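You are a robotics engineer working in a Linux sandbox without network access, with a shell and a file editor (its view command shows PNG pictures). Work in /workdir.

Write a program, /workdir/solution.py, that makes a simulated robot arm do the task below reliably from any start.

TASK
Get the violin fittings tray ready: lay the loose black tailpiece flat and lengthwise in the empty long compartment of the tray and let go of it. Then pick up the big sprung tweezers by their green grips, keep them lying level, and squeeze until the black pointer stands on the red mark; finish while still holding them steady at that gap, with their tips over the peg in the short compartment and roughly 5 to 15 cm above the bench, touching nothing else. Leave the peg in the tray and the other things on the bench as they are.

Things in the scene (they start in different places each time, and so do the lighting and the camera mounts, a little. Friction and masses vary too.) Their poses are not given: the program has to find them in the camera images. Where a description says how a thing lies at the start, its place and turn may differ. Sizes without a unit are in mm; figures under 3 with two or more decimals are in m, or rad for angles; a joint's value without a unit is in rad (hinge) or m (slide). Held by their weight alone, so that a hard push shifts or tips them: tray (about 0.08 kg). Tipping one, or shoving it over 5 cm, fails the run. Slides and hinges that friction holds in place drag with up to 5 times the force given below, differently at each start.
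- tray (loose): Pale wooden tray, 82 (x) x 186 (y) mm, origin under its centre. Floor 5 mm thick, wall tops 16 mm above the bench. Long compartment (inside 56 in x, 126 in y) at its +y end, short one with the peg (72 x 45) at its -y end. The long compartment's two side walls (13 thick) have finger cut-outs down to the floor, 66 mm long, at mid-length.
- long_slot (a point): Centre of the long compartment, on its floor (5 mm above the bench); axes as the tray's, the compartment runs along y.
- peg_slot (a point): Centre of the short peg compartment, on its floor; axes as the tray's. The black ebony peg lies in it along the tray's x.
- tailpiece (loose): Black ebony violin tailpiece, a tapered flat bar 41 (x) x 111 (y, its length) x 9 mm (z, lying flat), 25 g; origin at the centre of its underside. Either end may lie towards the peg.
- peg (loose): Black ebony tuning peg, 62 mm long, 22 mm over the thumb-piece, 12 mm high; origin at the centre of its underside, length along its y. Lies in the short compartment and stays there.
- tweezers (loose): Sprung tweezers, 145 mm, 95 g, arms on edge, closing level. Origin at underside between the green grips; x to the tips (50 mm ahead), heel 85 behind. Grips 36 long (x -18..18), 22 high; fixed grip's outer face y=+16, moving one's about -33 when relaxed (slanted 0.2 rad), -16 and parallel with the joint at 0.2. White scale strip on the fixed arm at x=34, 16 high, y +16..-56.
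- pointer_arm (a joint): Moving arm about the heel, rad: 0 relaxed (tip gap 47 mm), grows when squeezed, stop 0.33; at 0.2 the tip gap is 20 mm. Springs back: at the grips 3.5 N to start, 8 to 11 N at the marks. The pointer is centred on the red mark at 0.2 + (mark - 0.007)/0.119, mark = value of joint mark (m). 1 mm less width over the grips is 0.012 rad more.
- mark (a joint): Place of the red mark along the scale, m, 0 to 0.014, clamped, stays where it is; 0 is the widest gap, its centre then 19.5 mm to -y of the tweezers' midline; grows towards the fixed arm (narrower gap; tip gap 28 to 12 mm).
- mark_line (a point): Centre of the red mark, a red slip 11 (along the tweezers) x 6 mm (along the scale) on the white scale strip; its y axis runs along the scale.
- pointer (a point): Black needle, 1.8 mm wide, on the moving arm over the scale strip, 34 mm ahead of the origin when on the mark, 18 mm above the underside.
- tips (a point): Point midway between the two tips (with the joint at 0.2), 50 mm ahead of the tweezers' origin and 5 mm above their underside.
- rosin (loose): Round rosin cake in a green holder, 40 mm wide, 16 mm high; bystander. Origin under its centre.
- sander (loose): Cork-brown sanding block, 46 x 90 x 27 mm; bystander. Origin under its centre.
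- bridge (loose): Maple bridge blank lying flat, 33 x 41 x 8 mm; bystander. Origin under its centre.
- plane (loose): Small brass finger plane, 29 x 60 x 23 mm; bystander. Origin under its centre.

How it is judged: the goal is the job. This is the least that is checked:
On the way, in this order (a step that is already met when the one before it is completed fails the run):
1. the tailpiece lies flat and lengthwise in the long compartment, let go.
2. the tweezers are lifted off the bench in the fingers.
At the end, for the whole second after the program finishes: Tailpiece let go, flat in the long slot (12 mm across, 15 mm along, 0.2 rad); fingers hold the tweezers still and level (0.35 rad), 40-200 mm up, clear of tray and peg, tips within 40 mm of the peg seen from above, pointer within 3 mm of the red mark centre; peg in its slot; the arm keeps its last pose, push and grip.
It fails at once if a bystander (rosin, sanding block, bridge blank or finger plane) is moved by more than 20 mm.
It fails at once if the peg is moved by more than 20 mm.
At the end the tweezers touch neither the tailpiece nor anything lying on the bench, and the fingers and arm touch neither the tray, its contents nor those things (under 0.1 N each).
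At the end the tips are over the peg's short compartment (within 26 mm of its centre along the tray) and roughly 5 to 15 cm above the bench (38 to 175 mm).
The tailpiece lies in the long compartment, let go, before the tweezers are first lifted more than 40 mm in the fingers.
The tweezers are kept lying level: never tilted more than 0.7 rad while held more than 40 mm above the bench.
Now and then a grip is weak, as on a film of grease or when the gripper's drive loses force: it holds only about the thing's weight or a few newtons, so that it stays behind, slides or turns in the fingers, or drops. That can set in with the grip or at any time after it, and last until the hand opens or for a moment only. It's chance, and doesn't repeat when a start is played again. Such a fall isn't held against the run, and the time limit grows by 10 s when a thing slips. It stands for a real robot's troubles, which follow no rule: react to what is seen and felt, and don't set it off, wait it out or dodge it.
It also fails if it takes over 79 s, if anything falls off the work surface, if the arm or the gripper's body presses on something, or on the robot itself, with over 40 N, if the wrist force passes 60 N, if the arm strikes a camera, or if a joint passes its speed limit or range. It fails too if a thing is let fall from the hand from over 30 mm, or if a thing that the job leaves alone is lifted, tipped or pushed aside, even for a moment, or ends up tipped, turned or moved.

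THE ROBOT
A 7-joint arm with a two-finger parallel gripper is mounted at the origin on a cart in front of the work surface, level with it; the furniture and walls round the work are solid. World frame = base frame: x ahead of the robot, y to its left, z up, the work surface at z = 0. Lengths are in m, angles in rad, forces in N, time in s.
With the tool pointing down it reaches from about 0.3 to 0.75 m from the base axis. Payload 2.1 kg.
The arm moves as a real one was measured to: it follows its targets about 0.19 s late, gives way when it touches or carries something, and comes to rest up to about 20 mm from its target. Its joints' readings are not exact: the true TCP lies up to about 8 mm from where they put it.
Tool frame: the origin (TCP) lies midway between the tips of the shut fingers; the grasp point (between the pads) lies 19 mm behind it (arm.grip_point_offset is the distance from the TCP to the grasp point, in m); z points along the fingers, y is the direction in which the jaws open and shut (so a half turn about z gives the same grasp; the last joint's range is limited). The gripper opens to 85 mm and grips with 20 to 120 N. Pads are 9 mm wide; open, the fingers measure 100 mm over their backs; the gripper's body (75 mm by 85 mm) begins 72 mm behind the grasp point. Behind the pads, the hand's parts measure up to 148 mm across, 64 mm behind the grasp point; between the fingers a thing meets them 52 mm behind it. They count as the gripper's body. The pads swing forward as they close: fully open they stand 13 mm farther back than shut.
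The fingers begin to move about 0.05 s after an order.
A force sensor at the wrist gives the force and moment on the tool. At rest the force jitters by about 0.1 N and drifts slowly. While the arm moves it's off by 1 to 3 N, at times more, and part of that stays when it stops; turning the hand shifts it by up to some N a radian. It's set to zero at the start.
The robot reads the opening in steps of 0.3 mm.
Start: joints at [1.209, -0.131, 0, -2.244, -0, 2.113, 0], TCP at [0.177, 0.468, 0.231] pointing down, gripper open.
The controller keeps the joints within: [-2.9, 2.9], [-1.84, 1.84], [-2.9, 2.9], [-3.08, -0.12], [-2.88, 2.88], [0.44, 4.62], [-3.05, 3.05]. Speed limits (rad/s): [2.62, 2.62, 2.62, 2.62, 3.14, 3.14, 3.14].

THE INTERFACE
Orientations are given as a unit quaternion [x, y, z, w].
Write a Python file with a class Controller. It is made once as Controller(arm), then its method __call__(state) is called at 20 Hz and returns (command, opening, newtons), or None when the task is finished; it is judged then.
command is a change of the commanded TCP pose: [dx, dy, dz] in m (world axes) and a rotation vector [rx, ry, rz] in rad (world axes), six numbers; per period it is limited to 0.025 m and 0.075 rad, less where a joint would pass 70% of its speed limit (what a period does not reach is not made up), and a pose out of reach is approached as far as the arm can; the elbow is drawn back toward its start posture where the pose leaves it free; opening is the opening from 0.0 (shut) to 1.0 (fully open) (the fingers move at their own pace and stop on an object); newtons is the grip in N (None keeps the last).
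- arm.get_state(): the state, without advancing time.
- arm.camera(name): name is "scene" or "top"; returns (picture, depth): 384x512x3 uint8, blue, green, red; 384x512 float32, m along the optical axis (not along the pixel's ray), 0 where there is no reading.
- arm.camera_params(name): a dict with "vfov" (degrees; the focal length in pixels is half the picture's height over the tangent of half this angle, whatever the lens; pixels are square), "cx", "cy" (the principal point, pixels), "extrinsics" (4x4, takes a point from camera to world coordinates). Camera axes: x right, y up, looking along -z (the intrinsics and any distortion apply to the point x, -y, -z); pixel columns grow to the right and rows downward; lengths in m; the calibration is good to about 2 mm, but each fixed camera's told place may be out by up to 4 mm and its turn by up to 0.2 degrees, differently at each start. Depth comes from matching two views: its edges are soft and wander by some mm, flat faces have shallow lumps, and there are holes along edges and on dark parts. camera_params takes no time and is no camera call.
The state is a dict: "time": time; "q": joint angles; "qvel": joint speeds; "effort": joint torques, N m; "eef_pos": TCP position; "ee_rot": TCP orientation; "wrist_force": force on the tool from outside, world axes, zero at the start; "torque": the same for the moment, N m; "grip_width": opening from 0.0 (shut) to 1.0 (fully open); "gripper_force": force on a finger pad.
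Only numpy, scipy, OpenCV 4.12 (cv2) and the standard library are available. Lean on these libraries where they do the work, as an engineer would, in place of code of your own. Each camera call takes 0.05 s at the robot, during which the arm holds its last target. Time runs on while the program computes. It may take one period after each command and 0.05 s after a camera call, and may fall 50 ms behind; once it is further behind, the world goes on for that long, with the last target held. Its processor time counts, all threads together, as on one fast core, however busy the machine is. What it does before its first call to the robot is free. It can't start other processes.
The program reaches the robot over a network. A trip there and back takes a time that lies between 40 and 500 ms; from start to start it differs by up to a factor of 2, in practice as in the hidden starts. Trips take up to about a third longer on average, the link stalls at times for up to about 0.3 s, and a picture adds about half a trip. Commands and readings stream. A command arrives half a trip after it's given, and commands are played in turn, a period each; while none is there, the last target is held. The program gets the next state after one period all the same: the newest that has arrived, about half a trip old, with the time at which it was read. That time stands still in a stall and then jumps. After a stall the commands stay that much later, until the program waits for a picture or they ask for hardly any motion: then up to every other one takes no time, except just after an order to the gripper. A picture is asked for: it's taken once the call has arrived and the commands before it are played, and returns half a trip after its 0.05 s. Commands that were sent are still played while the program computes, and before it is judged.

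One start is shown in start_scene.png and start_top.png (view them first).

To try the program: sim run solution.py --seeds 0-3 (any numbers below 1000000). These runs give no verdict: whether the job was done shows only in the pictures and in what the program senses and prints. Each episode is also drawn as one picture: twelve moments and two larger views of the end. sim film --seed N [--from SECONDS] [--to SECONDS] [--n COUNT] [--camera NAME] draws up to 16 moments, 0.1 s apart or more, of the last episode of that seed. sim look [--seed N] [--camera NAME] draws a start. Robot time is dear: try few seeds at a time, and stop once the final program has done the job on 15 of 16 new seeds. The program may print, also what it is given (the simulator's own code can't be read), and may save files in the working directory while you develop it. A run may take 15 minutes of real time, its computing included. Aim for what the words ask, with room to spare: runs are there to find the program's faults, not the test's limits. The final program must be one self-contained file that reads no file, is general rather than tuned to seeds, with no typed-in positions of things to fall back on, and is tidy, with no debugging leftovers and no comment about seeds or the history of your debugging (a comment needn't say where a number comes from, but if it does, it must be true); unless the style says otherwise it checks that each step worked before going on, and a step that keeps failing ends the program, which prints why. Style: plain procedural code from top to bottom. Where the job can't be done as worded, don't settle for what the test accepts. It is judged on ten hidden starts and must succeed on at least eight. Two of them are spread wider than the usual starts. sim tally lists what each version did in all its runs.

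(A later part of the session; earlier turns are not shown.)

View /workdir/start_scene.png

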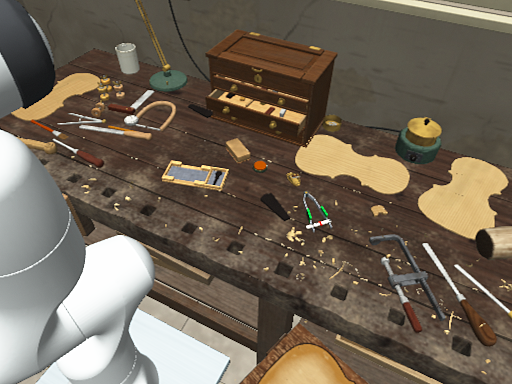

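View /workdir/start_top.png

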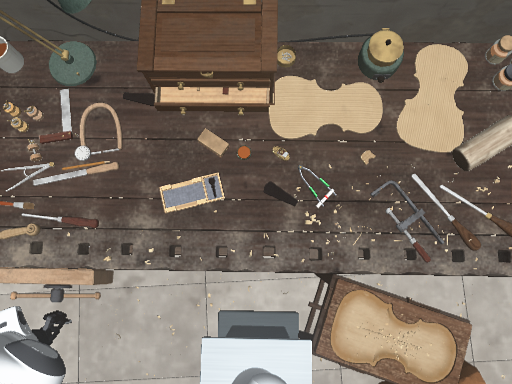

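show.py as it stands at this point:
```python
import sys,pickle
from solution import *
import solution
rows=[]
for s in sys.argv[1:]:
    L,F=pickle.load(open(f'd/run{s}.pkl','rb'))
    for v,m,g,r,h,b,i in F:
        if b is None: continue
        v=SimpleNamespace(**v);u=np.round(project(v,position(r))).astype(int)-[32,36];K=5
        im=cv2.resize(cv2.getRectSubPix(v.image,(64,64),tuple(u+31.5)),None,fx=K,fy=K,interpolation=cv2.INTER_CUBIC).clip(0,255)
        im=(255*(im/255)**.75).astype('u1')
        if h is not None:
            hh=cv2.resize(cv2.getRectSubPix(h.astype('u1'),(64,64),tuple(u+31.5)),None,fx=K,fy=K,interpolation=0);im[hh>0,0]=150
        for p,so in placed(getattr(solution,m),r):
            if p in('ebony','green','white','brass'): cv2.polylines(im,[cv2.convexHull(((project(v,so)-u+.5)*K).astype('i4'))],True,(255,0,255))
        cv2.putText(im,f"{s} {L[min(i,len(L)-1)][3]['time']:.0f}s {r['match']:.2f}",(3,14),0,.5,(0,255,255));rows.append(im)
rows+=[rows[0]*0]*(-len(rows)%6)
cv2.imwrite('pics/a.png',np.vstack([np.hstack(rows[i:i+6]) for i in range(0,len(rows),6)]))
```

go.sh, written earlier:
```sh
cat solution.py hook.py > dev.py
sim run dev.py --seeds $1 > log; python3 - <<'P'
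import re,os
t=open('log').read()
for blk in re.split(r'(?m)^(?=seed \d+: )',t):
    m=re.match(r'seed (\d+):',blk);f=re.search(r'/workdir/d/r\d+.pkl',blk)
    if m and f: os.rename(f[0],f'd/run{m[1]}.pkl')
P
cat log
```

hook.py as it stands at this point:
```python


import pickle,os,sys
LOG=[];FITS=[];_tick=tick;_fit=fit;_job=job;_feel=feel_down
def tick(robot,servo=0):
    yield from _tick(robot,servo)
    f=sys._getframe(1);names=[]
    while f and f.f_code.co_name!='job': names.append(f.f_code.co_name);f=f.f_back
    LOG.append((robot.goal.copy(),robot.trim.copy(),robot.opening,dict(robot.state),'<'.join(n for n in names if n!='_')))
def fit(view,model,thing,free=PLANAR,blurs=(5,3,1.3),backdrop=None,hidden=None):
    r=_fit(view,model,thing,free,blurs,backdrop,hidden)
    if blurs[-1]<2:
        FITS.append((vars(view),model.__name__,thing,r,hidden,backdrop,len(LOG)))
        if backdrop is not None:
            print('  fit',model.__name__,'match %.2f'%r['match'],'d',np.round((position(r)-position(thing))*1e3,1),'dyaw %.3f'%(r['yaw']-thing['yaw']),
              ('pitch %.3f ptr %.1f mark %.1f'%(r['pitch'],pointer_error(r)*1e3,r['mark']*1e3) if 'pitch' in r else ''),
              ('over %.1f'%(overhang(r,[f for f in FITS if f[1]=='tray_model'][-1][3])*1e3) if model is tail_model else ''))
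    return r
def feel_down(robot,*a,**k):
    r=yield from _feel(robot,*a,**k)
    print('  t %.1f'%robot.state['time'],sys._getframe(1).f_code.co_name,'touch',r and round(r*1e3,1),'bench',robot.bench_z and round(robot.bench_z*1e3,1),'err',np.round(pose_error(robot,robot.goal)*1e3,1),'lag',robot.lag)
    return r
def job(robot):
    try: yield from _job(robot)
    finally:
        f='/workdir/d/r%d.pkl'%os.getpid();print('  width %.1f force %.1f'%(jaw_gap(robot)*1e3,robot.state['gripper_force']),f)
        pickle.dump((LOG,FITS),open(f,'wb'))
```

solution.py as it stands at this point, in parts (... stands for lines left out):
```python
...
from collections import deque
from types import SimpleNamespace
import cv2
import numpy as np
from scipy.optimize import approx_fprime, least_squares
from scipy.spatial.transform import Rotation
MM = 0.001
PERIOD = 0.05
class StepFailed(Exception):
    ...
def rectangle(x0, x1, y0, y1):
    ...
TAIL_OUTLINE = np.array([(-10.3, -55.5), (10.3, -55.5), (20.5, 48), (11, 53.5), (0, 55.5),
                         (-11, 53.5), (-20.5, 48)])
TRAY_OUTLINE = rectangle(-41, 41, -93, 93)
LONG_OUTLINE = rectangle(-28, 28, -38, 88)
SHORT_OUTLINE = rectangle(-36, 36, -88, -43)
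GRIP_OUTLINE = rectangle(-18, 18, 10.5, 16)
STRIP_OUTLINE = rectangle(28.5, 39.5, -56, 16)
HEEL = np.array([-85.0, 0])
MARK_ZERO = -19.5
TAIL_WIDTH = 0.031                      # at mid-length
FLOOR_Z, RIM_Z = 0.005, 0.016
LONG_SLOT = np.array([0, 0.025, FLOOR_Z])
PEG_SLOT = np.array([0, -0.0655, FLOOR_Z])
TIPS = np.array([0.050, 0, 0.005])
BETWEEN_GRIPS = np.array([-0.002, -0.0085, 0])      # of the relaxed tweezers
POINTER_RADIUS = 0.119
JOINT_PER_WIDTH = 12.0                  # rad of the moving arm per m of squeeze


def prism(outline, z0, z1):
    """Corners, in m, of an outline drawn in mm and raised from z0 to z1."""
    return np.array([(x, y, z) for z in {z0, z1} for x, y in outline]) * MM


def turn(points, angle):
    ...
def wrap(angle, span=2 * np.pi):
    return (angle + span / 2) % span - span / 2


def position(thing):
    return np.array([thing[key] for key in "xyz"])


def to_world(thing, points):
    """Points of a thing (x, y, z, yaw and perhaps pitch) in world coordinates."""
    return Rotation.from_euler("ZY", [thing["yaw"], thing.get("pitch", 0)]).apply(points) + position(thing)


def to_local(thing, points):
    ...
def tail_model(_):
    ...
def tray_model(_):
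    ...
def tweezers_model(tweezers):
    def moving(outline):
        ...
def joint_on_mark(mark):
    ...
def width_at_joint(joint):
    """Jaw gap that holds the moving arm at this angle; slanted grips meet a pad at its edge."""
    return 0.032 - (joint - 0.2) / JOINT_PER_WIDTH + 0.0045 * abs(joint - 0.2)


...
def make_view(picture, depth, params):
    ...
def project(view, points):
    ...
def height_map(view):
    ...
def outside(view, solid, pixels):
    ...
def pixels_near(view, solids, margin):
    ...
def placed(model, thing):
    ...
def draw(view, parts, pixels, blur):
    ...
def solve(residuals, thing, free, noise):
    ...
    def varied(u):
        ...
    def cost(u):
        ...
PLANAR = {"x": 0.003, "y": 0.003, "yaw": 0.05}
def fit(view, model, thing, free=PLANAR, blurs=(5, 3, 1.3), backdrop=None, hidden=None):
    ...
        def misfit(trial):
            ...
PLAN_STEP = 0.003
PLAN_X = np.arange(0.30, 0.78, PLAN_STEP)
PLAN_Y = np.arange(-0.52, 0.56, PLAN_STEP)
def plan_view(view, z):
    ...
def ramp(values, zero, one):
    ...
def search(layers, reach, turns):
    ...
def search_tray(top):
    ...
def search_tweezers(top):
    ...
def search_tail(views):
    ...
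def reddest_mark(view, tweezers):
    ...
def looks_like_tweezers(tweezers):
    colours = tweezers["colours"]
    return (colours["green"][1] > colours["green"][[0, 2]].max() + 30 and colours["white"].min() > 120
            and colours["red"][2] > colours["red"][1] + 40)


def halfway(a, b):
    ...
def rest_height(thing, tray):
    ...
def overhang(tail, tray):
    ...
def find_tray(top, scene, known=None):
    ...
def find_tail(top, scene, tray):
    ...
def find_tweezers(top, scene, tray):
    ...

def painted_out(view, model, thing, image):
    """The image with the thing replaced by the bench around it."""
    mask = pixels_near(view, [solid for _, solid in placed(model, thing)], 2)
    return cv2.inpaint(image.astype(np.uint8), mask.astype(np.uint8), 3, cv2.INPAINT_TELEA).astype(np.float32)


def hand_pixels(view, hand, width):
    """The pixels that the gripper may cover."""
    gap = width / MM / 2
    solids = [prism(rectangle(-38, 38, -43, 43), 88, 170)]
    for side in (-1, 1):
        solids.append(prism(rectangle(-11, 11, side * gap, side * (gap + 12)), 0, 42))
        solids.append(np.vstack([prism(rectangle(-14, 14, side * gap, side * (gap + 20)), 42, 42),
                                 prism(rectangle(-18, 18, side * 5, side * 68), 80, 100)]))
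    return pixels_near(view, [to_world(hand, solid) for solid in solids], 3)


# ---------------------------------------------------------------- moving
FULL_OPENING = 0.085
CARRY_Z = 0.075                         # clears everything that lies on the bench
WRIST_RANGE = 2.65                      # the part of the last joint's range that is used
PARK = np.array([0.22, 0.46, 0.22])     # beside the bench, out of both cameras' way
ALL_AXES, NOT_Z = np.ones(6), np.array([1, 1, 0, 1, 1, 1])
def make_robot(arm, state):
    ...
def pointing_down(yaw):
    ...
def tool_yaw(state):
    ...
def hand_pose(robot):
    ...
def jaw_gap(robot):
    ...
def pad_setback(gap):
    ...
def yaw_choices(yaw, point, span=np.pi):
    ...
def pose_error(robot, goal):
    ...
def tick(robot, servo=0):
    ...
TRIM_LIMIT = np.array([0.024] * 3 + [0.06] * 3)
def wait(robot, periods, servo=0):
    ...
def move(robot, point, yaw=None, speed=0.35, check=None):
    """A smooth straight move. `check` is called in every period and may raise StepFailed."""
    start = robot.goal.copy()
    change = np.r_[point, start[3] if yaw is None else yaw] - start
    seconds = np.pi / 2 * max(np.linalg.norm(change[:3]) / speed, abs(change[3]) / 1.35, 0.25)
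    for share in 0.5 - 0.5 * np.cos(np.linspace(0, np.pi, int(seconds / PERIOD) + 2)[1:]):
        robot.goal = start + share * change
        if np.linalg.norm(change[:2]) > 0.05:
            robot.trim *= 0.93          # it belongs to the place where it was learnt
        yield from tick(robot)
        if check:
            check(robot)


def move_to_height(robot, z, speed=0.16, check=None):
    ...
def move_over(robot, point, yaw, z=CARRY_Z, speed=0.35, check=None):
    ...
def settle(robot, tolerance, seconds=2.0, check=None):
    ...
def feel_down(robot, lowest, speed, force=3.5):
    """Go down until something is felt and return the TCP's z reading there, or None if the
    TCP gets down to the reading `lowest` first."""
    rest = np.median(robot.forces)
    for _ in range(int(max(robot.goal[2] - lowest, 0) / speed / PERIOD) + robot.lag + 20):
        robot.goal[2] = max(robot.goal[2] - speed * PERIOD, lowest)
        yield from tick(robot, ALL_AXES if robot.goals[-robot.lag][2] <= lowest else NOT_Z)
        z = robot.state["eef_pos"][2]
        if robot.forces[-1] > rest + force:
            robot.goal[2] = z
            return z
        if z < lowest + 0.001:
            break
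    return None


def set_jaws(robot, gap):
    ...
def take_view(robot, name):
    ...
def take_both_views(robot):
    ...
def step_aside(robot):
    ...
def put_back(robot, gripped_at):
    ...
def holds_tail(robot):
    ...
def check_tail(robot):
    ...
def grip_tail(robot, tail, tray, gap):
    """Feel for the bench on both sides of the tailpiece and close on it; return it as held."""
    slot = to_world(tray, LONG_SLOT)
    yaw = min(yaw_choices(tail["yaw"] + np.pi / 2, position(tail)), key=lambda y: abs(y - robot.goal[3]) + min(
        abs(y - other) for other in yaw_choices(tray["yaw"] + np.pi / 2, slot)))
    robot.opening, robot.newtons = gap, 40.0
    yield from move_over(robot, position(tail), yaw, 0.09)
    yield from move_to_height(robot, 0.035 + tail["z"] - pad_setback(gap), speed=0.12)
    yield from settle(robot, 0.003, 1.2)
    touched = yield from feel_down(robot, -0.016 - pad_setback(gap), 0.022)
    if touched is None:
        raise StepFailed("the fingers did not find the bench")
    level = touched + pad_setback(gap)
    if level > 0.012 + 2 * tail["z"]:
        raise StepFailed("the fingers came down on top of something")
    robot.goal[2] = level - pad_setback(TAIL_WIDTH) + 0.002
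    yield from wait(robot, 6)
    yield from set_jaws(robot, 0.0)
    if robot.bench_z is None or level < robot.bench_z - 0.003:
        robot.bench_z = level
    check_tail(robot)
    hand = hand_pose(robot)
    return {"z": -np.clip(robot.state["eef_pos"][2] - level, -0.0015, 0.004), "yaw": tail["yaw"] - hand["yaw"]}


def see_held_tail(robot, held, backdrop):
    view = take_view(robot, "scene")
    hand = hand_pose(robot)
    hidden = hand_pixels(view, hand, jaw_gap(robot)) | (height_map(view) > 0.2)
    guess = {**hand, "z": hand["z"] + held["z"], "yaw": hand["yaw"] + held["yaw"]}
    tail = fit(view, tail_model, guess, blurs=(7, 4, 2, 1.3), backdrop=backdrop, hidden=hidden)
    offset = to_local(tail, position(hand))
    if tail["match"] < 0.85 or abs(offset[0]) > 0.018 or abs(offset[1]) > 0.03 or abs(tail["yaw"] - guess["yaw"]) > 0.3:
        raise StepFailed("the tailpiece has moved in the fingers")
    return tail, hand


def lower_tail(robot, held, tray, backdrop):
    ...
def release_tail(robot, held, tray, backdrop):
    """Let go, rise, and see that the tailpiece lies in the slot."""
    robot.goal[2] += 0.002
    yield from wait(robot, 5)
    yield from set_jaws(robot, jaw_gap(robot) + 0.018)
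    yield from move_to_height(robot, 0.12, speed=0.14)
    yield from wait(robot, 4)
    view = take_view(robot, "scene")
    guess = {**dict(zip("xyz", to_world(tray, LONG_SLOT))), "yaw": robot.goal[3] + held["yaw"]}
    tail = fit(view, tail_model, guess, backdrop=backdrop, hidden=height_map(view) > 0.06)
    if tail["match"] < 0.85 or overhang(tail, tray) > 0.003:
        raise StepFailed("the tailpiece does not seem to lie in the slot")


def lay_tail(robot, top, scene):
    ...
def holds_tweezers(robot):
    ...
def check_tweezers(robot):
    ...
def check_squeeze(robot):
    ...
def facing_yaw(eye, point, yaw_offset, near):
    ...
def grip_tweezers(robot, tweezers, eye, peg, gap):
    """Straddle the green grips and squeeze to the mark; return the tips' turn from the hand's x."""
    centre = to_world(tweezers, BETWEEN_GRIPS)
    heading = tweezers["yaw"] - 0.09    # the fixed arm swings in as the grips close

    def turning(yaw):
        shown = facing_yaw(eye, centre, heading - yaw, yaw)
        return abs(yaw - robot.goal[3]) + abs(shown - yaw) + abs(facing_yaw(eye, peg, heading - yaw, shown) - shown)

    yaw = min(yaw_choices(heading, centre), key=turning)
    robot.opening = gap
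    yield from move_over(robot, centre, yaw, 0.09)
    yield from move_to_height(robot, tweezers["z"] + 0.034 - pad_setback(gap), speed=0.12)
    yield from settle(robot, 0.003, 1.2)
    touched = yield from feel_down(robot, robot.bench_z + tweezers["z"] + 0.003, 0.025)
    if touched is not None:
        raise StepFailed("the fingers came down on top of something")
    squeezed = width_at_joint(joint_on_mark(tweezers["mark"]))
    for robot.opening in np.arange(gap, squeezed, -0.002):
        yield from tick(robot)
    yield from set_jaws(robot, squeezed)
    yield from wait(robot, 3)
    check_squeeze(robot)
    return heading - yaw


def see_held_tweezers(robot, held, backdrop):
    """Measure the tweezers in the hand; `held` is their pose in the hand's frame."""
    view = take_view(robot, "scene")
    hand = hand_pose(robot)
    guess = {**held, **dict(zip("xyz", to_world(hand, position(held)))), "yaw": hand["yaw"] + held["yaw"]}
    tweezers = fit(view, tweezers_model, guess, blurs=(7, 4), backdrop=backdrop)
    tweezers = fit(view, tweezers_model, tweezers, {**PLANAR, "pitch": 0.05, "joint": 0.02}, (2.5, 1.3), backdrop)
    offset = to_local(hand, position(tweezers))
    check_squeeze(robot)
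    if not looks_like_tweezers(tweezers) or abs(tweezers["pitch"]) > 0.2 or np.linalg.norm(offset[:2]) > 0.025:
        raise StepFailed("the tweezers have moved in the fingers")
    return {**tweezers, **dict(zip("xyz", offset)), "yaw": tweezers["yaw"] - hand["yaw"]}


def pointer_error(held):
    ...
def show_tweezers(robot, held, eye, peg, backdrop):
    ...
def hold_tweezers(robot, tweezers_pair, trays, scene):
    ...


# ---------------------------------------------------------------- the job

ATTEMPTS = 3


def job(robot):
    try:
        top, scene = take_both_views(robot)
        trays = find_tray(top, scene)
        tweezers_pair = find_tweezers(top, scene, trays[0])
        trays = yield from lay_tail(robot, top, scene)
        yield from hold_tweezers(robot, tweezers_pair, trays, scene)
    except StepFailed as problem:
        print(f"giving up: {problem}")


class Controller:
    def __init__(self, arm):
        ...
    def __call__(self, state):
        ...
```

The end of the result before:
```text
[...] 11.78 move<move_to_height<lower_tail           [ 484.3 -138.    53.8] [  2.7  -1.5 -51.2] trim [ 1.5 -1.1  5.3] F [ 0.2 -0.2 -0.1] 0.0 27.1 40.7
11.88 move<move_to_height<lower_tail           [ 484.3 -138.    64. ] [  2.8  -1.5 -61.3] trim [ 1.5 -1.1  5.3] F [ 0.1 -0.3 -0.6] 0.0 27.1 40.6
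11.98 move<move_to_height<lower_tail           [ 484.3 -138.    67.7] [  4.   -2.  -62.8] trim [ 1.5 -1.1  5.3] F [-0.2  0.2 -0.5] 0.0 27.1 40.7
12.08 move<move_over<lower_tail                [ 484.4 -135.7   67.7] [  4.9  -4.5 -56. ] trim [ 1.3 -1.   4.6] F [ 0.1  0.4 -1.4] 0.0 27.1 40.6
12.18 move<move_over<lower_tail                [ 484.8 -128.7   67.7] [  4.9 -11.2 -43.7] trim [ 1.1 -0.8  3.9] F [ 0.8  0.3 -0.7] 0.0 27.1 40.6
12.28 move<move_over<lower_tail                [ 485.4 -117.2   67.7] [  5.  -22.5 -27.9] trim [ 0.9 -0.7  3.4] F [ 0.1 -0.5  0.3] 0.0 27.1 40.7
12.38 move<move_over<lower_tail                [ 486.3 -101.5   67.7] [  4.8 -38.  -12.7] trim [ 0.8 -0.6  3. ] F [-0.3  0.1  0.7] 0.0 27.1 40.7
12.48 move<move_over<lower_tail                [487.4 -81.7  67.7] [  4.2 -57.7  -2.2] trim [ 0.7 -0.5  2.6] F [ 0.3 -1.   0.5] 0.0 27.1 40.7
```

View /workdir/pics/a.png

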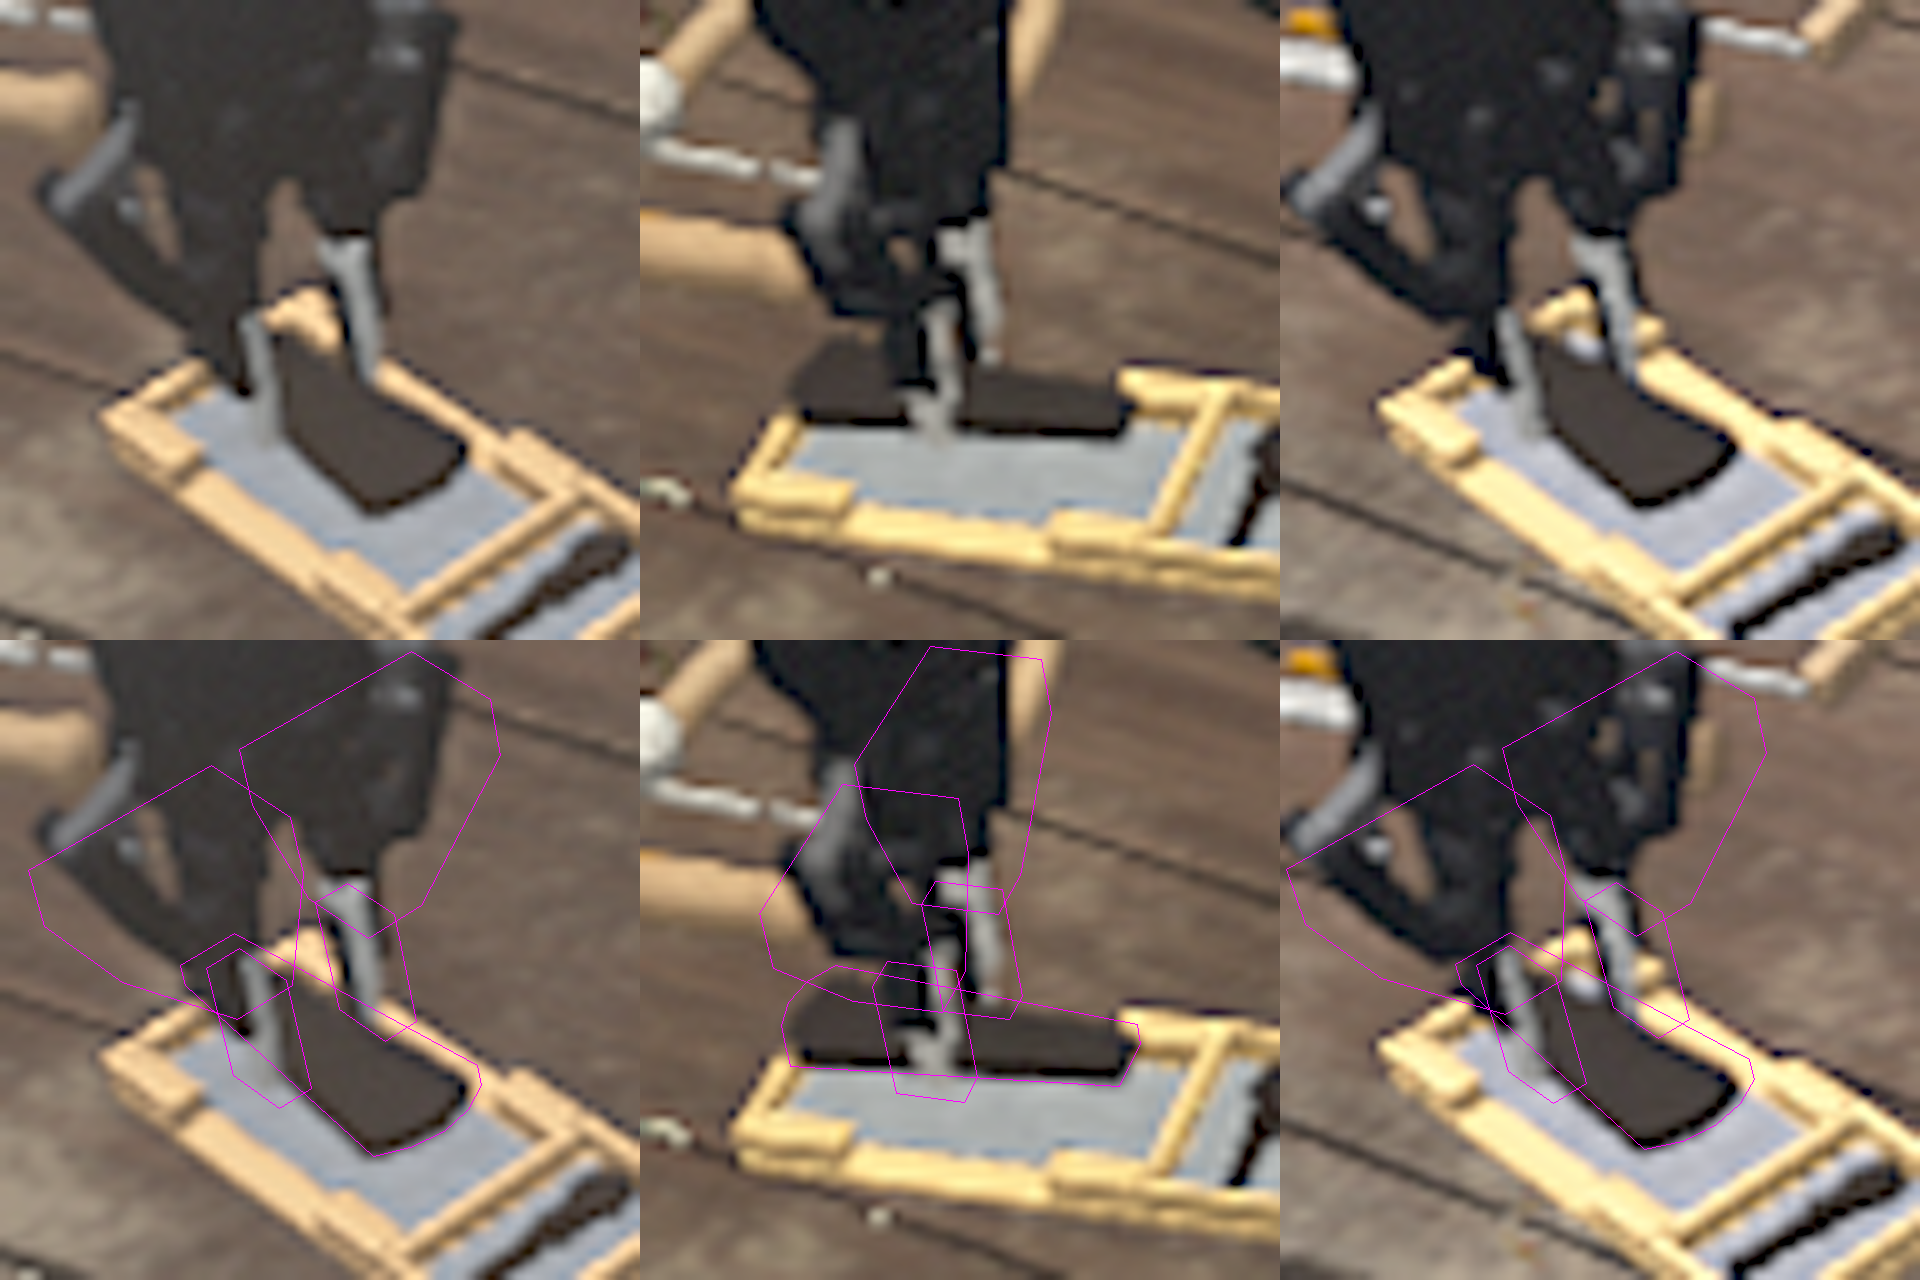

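```bash
cd /workdir; python3 - <<'E'
s=open('solution.py').read()
def rep(a,b):
    global s
    assert s.count(a)==1,a
    s=s.replace(a,b)
rep('def hand_pixels(view, hand, width):','def hand_pixels(view, hand, margin):')
rep('''    """The pixels that the gripper may cover."""
    gap = width / MM / 2
''','''    """The pixels that the gripper may cover while it holds the tailpiece."""
    gap = TAIL_WIDTH / MM / 2
''')
rep('rectangle(-11, 11, side * gap, side * (gap + 12)), 0, 42)','rectangle(-8, 8, side * gap, side * (gap + 9)), 2, 42)')
rep('for solid in solids], 3)\n\n\n# ----','for solid in solids], margin)\n\n\n# ----')
rep('''    hidden = hand_pixels(view, hand, jaw_gap(robot)) | (height_map(view) > 0.2)
    guess = {**hand, "z": hand["z"] + held["z"], "yaw": hand["yaw"] + held["yaw"]}
    tail = fit(view, tail_model, guess, blurs=(7, 4, 2, 1.3), backdrop=backdrop, hidden=hidden)
    offset = to_local(tail, position(hand))
''','''    arm_pixels = height_map(view) > 0.2
    guess = {**hand, "z": hand["z"] + held["z"], "yaw": hand["yaw"] + held["yaw"]}
    tail = fit(view, tail_model, guess, {"x": 0.003, "y": 0.003}, (7, 4, 2), backdrop,
               hand_pixels(view, hand, 3) | arm_pixels)
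    offset = to_local(tail, position(hand))
    centred = moved_to(hand, to_world(tail, offset * [0, 0.6, 1]))      # the jaws lie on either side of it
    tail = fit(view, tail_model, tail, PLANAR, (2, 1.3), backdrop, hand_pixels(view, centred, 1) | arm_pixels)
''')
rep('''def to_world(thing''','''def moved_to(thing, point):
    return {**thing, **dict(zip("xyz", point))}


def to_world(thing''')
rep('''{**dict(zip("xyz", to_world(tray, LONG_SLOT))), "yaw": robot.goal[3] + held["yaw"]}''','''moved_to({"yaw": robot.goal[3] + held["yaw"]}, to_world(tray, LONG_SLOT))''')
rep('''{**held, **dict(zip("xyz", to_world(hand, position(held)))), "yaw"''','''{**moved_to(held, to_world(hand, position(held))), "yaw"''')
rep('''{**tweezers, **dict(zip("xyz", offset)), "yaw"''','''{**moved_to(tweezers, offset), "yaw"''')
rep('''    return (colours["green"][1] > colours["green"][[0, 2]].max() + 30 and colours["white"].min() > 120
            and colours["red"][2] > colours["red"][1] + 40)''','''    return colours["green"][1] > colours["green"][[0, 2]].max() + 30 and colours["white"].min() > 120''')
rep('''        if np.linalg.norm(change[:2]) > 0.05:
            robot.trim *= 0.93          # it belongs to the place where it was learnt
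''','''        if np.linalg.norm(change[:2]) > 0.05:
            robot.trim *= 0.9           # it belongs to the place where it was learnt
        elif change[2] > 0.01:
            robot.trim[:2] *= 0.8       # the joints' friction turns round on the way up
''')
rep('pad_setback(TAIL_WIDTH) + 0.002','pad_setback(TAIL_WIDTH) + 0.001')
rep('if z < lowest + 0.001:','if z < lowest + 0.002:')
rep('tweezers["z"] + 0.003, 0.025)','tweezers["z"] + 0.002, 0.025)')
rep('''    """Jaw gap that holds the moving arm at this angle; slanted grips meet a pad at its edge."""
    return 0.032 - (joint''','''    """Jaw gap that holds the moving arm at this angle; slanted grips meet a pad at its edge."""
    return 0.032 - FINGER_GIVE - (joint''')
rep('''per m of squeeze
''','''per m of squeeze
FINGER_GIVE = 0.001                     # under the spring's push the pads stand wider than they read
''')
rep('''        return abs(yaw - robot.goal[3]) + abs(shown - yaw) + abs(facing_yaw(eye, peg, heading - yaw, shown) - shown)''','''        last = facing_yaw(eye, peg, heading - yaw, shown)
        return 0.5 * abs(yaw - robot.goal[3]) + abs(shown - yaw) + abs(last - shown)''')
open('solution.py','w').write(s)
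h=open('hook.py').read()
h=h.replace('''    try: yield from _job(robot)
''','''    try:
        yield from _job(robot)
        if CLOSE and holds_tweezers(robot):
            held=LAST[0];eye=np.array(robot.arm.camera_params('scene')['extrinsics'])[:3,3];p=np.array([.24,-.26,.48])
            yield from move(robot,[.4,0,.35],speed=.5)
            yield from move(robot,p,facing_yaw(eye,p,held['yaw'],robot.goal[3]),speed=.4);yield from wait(robot,20)
            see_held_tweezers(robot,held,FITS[-1][5])
''').replace('def job(robot):','''CLOSE=True;LAST=[None];_see=see_held_tweezers
def see_held_tweezers(*a):
    LAST[0]=_see(*a);return LAST[0]
def job(robot):''')
open('hook.py','w').write(h)
E
bash go.sh 2-5; python3 show.py 2 3 4 5
```

View /workdir/pics/a.png

```text
seed 2: ran (50.16 s, 1.95 s of it while the program computed)
  peaks (forces smoothed over 0.04 s; joint_speed as a share of its limit): {'wrist_N': 15.19, 'joint_speed': 0.45}
  printed:
      t 10.3 grip_tail touch -3.6 bench None err [ 1.1 -0.2  0.   1.5  2.1  1.7] lag 13
      fit tail_model match 0.99 d [-1.1 -0.1  0. ] dyaw 0.026  over 1.4
      t 20.4 lower_tail touch 7.7 bench 2.7 err [-0.3 -0.3  0.  -1.1  0.5  0.6] lag 13
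      fit tail_model match 0.99 d [2.8 0.4 0. ] dyaw -0.008  over -6.1
      t 32.2 grip_tweezers touch None bench 2.7 err [ 0.6  0.2 -3.   0.8  1.3 -0.1] lag 13
      fit tweezers_model match 0.84 d [0.2 1.7 0. ] dyaw 0.028 pitch 0.012 ptr -1.0 mark 10.8 
      fit tweezers_model match 0.87 d [ 0.1 -0.1  0. ] dyaw -0.001 pitch 0.001 ptr -0.7 mark 10.8 
    done: pointer -0.7 mm from the mark, tips 2 mm from the peg and 90 mm up
      fit tweezers_model match 0.84 d [ 0.5 -0.3  0. ] dyaw 0.003 pitch 0.007 ptr -1.9 mark 10.8 
      width 28.8 force 9.8 /workdir/d/r1570.pkl
seed 3: ran (41.36 s, 1.92 s of it while the program computed)
  peaks (forces smoothed over 0.04 s; joint_speed as a share of its limit): {'wrist_N': 13.69, 'joint_speed': 0.54}
  printed:
      t 9.5 grip_tail touch -3.8 bench None err [ 0.8  0.1  0.  -0.3  0.9 -4.6] lag 10
      fit tail_model match 0.99 d [-0.1  0.   0. ] dyaw -0.010  over -3.7
      t 18.4 lower_tail touch 7.3 bench 2.5 err [-0.5 -0.3  0.  -1.4  0.4 -0.9] lag 10
      fit tail_model match 1.00 d [ 0.6 -0.2  0. ] dyaw -0.016  over -7.1
      t 26.8 grip_tweezers touch None bench 2.5 err [ 0.3 -0.1 -2.  -1.1  0.1 -1. ] lag 10
      fit tweezers_model match 0.88 d [-1.2 -0.1  0. ] dyaw -0.001 pitch -0.013 ptr -0.1 mark 9.3 
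      fit tweezers_model match 0.83 d [-0.1 -0.7  0. ] dyaw -0.005 pitch -0.030 ptr -0.5 mark 9.3 
    done: pointer -0.5 mm from the mark, tips 4 mm from the peg and 87 mm up
      fit tweezers_model match 0.86 d [ 0.5 -0.   0. ] dyaw 0.005 pitch -0.026 ptr -0.8 mark 9.3 
      width 29.8 force 10.7 /workdir/d/r1571.pkl
seed 4: ran (40.72 s, 1.98 s of it while the program computed)
  peaks (forces smoothed over 0.04 s; joint_speed as a share of its limit): {'wrist_N': 12.1, 'joint_speed': 0.54}
  printed:
      t 9.5 grip_tail touch -3.2 bench None err [0.1 0.2 0.  1.5 1.5 1.2] lag 12
      fit tail_model match 1.00 d [ 1.4 -0.1  0. ] dyaw -0.044  over 3.8
      t 17.6 lower_tail touch 7.9 bench 3.1 err [ 0.2  0.6  0.   1.9 -0.6  3.2] lag 12
      fit tail_model match 1.00 d [0.5 0.1 0. ] dyaw 0.026  over -3.8
      t 25.7 grip_tweezers touch None bench 3.1 err [-1.6 -0.1 -2.  -2.8  1.4  1.8] lag 12
      fit tweezers_model match 0.92 d [-3.  -0.3  0. ] dyaw -0.001 pitch 0.023 ptr -1.1 mark 13.3 
      fit tweezers_model match 0.82 d [-0.2 -0.   0. ] dyaw 0.007 pitch 0.013 ptr -1.0 mark 13.3 
    done: pointer -1.0 mm from the mark, tips 2 mm from the peg and 84 mm up
      fit tweezers_model match 0.86 d [ 0.1 -0.   0. ] dyaw 0.002 pitch 0.012 ptr -0.9 mark 13.3 
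      width 27.1 force 12.2 /workdir/d/r1572.pkl
seed 5: ran (45.07 s, 1.87 s of it while the program computed)
  peaks (forces smoothed over 0.04 s; joint_speed as a share of its limit): {'wrist_N': 16.89, 'joint_speed': 0.52}
  printed:
      t 9.9 grip_tail touch -3.6 bench None err [ -0.4   1.1   0.    0.9   1.1 -10. ] lag 13
      fit tail_model match 0.99 d [-0.8 -0.   0. ] dyaw 0.029  over 0.7
      t 20.1 lower_tail touch 8.1 bench 2.7 err [-0.5 -0.3  0.   0.2  1.2  5.8] lag 13
      fit tail_model match 0.99 d [1.9 0.8 0. ] dyaw 0.017  over -6.3
      t 28.9 grip_tweezers touch None bench 2.7 err [-2.   0.2 -2.  -0.8  1.  -1.2] lag 13
      fit tweezers_model match 0.89 d [0.5 0.5 0. ] dyaw -0.005 pitch 0.022 ptr -0.5 mark 7.3 
      fit tweezers_model match 0.84 d [-0.9 -0.6  0. ] dyaw 0.004 pitch 0.005 ptr -0.1 mark 7.3 
    done: pointer -0.1 mm from the mark, tips 3 mm from the peg and 85 mm up
      fit tweezers_model match 0.87 d [ 0.5 -0.2  0. ] dyaw 0.002 pitch 0.006 ptr -0.6 mark 7.3 
      width 31.1 force 10.3 /workdir/d/r1574.pkl
seed 2 drawn, picture: /workdir/pics/film_40_2.png
seed 3 drawn, picture: /workdir/pics/film_40_3.png
seed 4 drawn, picture: /workdir/pics/film_40_4.png
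seed 5 drawn, picture: /workdir/pics/film_40_5.png
4 run
```

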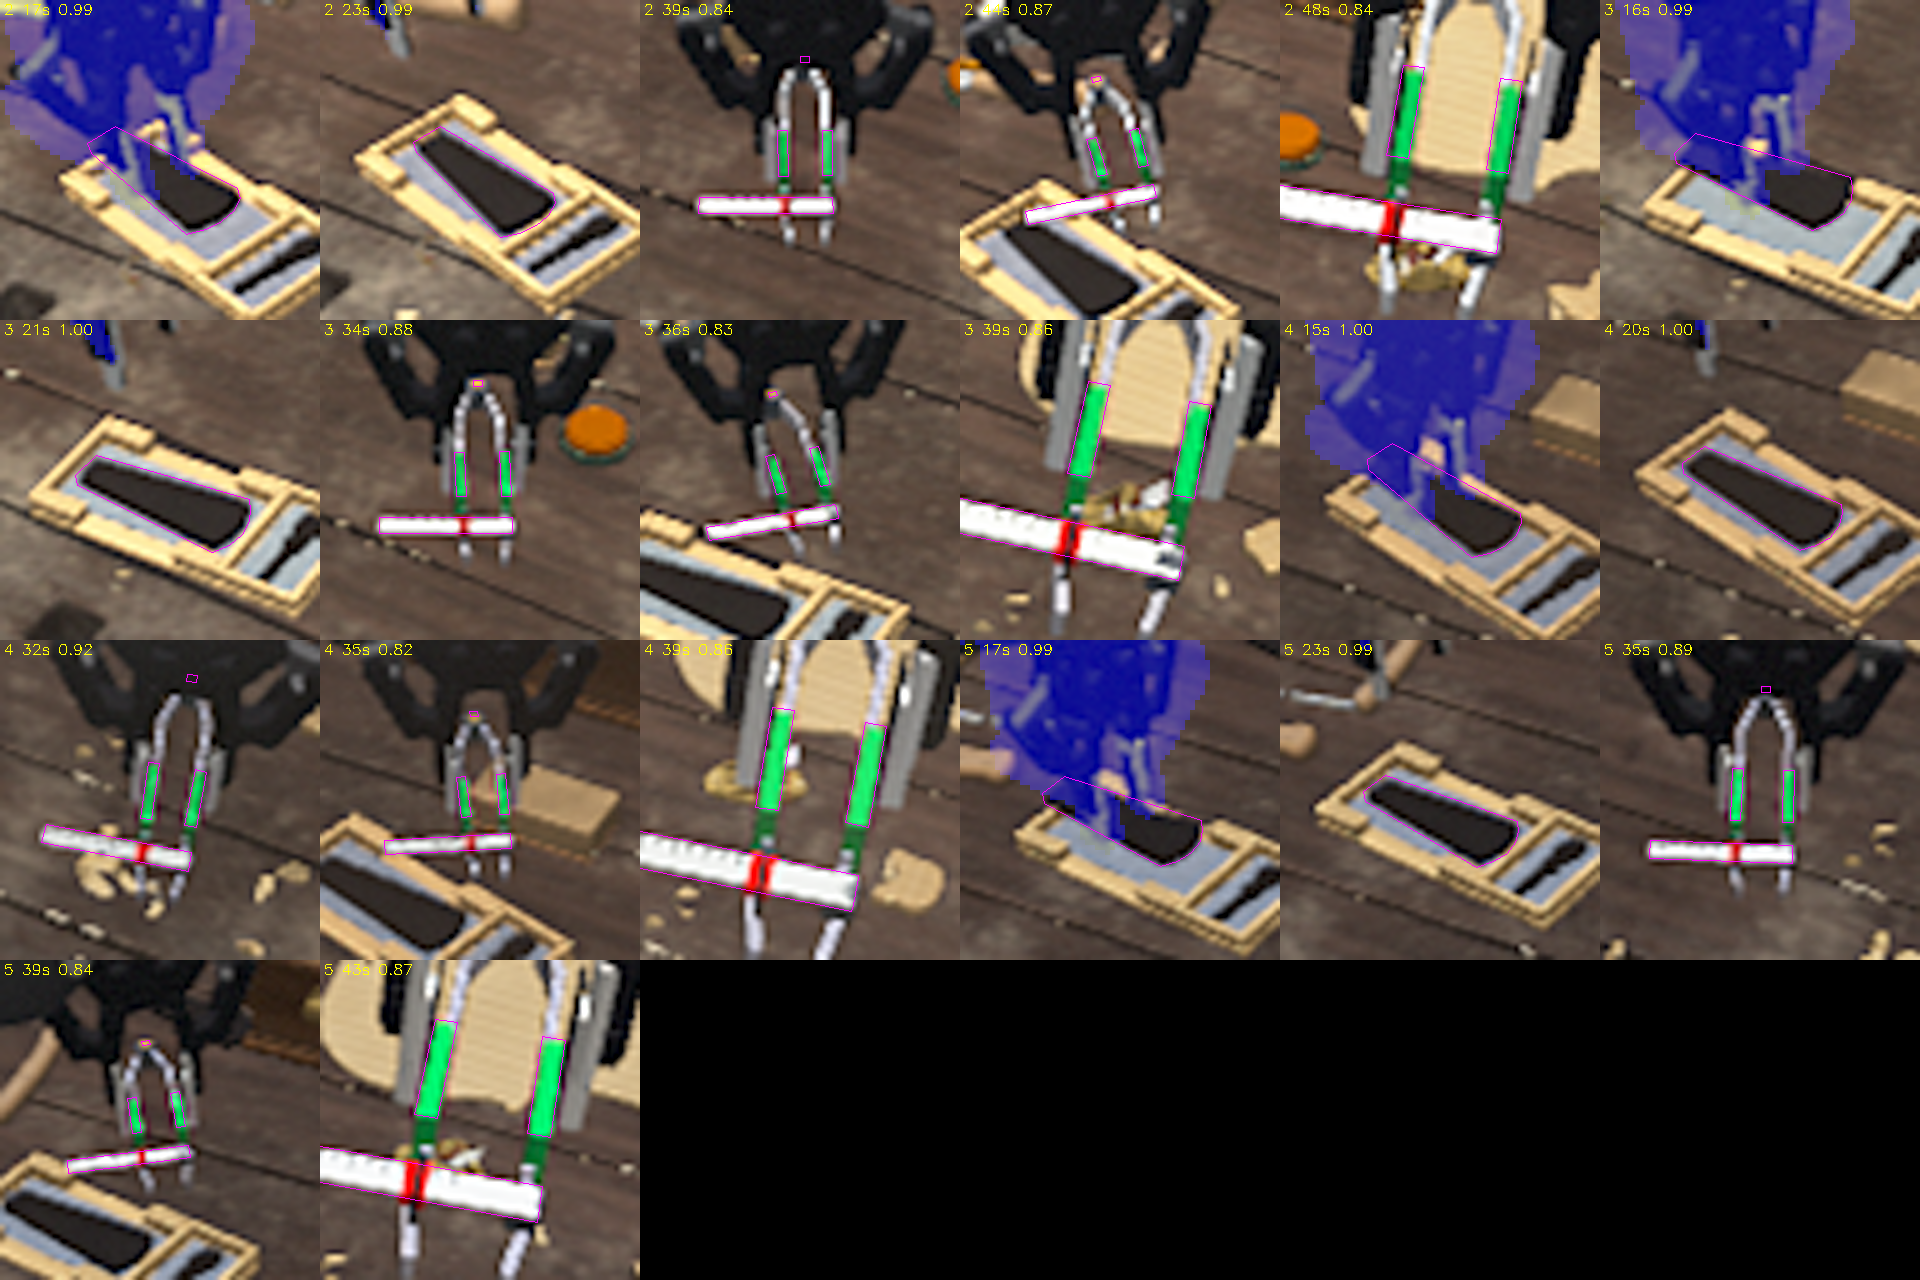

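```bash
cd /workdir; cat > t7.py <<'E'
import sys,pickle
from solution import *
rows=[]
for s in sys.argv[1:]:
    L,F=pickle.load(open(f'd/run{s}.pkl','rb'))
    v,m,g,r,h,b,i=F[-1];v=SimpleNamespace(**v)
    ys=np.arange(-30,20,.1);xs=np.arange(20,50,.1)
    Y,X=np.meshgrid(ys,xs);P=np.dstack([X,Y,X*0+17]).reshape(-1,3)*MM
    c=cv2.remap(v.image,project(v,to_world(r,P)).reshape(len(xs),-1,2).astype('f4'),None,cv2.INTER_CUBIC)
    pr=c[(xs>31)&(xs<37)].mean(0);m0=MARK_ZERO+r['mark']*1e3;w=abs(ys-m0)<6
    G=pr[w,1];k=G<(G.max()+G.min())/2;mk=(ys[w][k].min()+ys[w][k].max())/2
    R=np.clip(.85*pr[w,2].max()-pr[w,2],0,None);nd=R@ys[w]/R.sum()
    print(s,'mark used %.1f seen %.1f width %.1f needle %.1f -> err %.1f; fit err %.1f'%(m0,mk,np.ptp(ys[w][k]),nd,nd-mk,pointer_error(r)*1e3))
    rows.append(c.clip(0,255).astype('u1'))
cv2.imwrite('pics/a.png',np.hstack(rows))
E
python3 t7.py 2 3 4 5
```

View /workdir/pics/a.png

```text
2 mark used -8.7 seen -9.7 width 4.9 needle -8.9 -> err 0.9; fit err -1.9
3 mark used -10.2 seen -10.6 width 4.9 needle -10.3 -> err 0.3; fit err -0.8
4 mark used -6.2 seen -6.7 width 5.1 needle -6.5 -> err 0.3; fit err -0.9
5 mark used -12.2 seen -12.9 width 5.2 needle -12.4 -> err 0.5; fit err -0.6
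```

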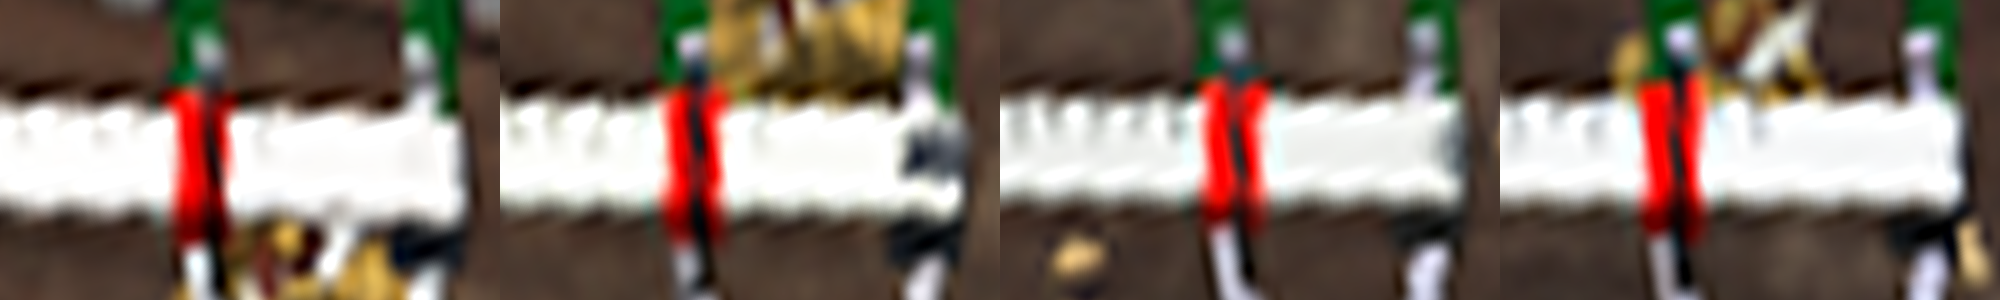

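```bash
cd /workdir; cat > t8.py <<'E'
import sys,pickle,glob
import solution
from solution import *
np.set_printoptions(precision=1,suppress=True,linewidth=200)
for y0,y1 in((10.5,16),(11.5,16),(12,16),(11,16.5)):
    solution.GRIP_OUTLINE=rectangle(-18,18,y0,y1);out=[]
    for s in '2345':
        L,F=pickle.load(open(f'd/run{s}.pkl','rb'))
        for v,m,g,r,h,b,i in F[-3:]:
            v=SimpleNamespace(**v)
            out.append(pointer_error(fit(v,tweezers_model,r,{**PLANAR,"pitch": 0.05, "joint": 0.02}, (2.5, 1.3), b))*1e3)
    d=[]
    for f in sorted(glob.glob('s/s*.pkl')):
        o=pickle.load(open(f,'rb'));V=[make_view(*o[n],o[n+'_p']) for n in('top','scene')]
        ww=find_tweezers(*V,dict(x=0,y=0,z=0,yaw=0));d.append([w['mark']*1e3 for w in ww])
    d=np.array(d)
    print(y0,y1,np.reshape(out,(4,3)).tolist().__repr__()[:0],np.array(out),'marks',d[2:6].mean(1),'mean %.2f diff %.2f sd %.2f'%(d.mean(),np.diff(d).mean(),np.diff(d).std()))
E
OMP_NUM_THREADS=1 python3 t8.py
```

```text
10.5 16  [-0.9 -0.6 -2.2 -0.1 -0.6 -0.8 -1.2 -1.  -0.8 -0.5 -0.  -0.7] marks [10.8  9.3 13.3  7.3] mean 7.23 diff 0.12 sd 0.66
11.5 16  [-0.5 -0.4 -1.8  0.2  0.6 -0.4 -0.6 -0.4 -0.4 -0.1  0.2 -0.2] marks [10.7  9.3 13.4  7.4] mean 7.23 diff 0.08 sd 0.62
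12 16  [-0.7 -0.4 -1.7  0.3  1.  -0.3 -0.6 -0.3 -0.4  0.1  0.3 -0.2] marks [10.7  9.4 13.3  7.3] mean 7.24 diff 0.08 sd 0.60
11 16.5  [-0.6 -0.3 -1.9  0.3  0.5 -0.6 -0.6 -0.5 -0.5 -0.1  0.3 -0.3] marks [10.8  9.3 13.4  7.4] mean 7.22 diff 0.10 sd 0.65
```

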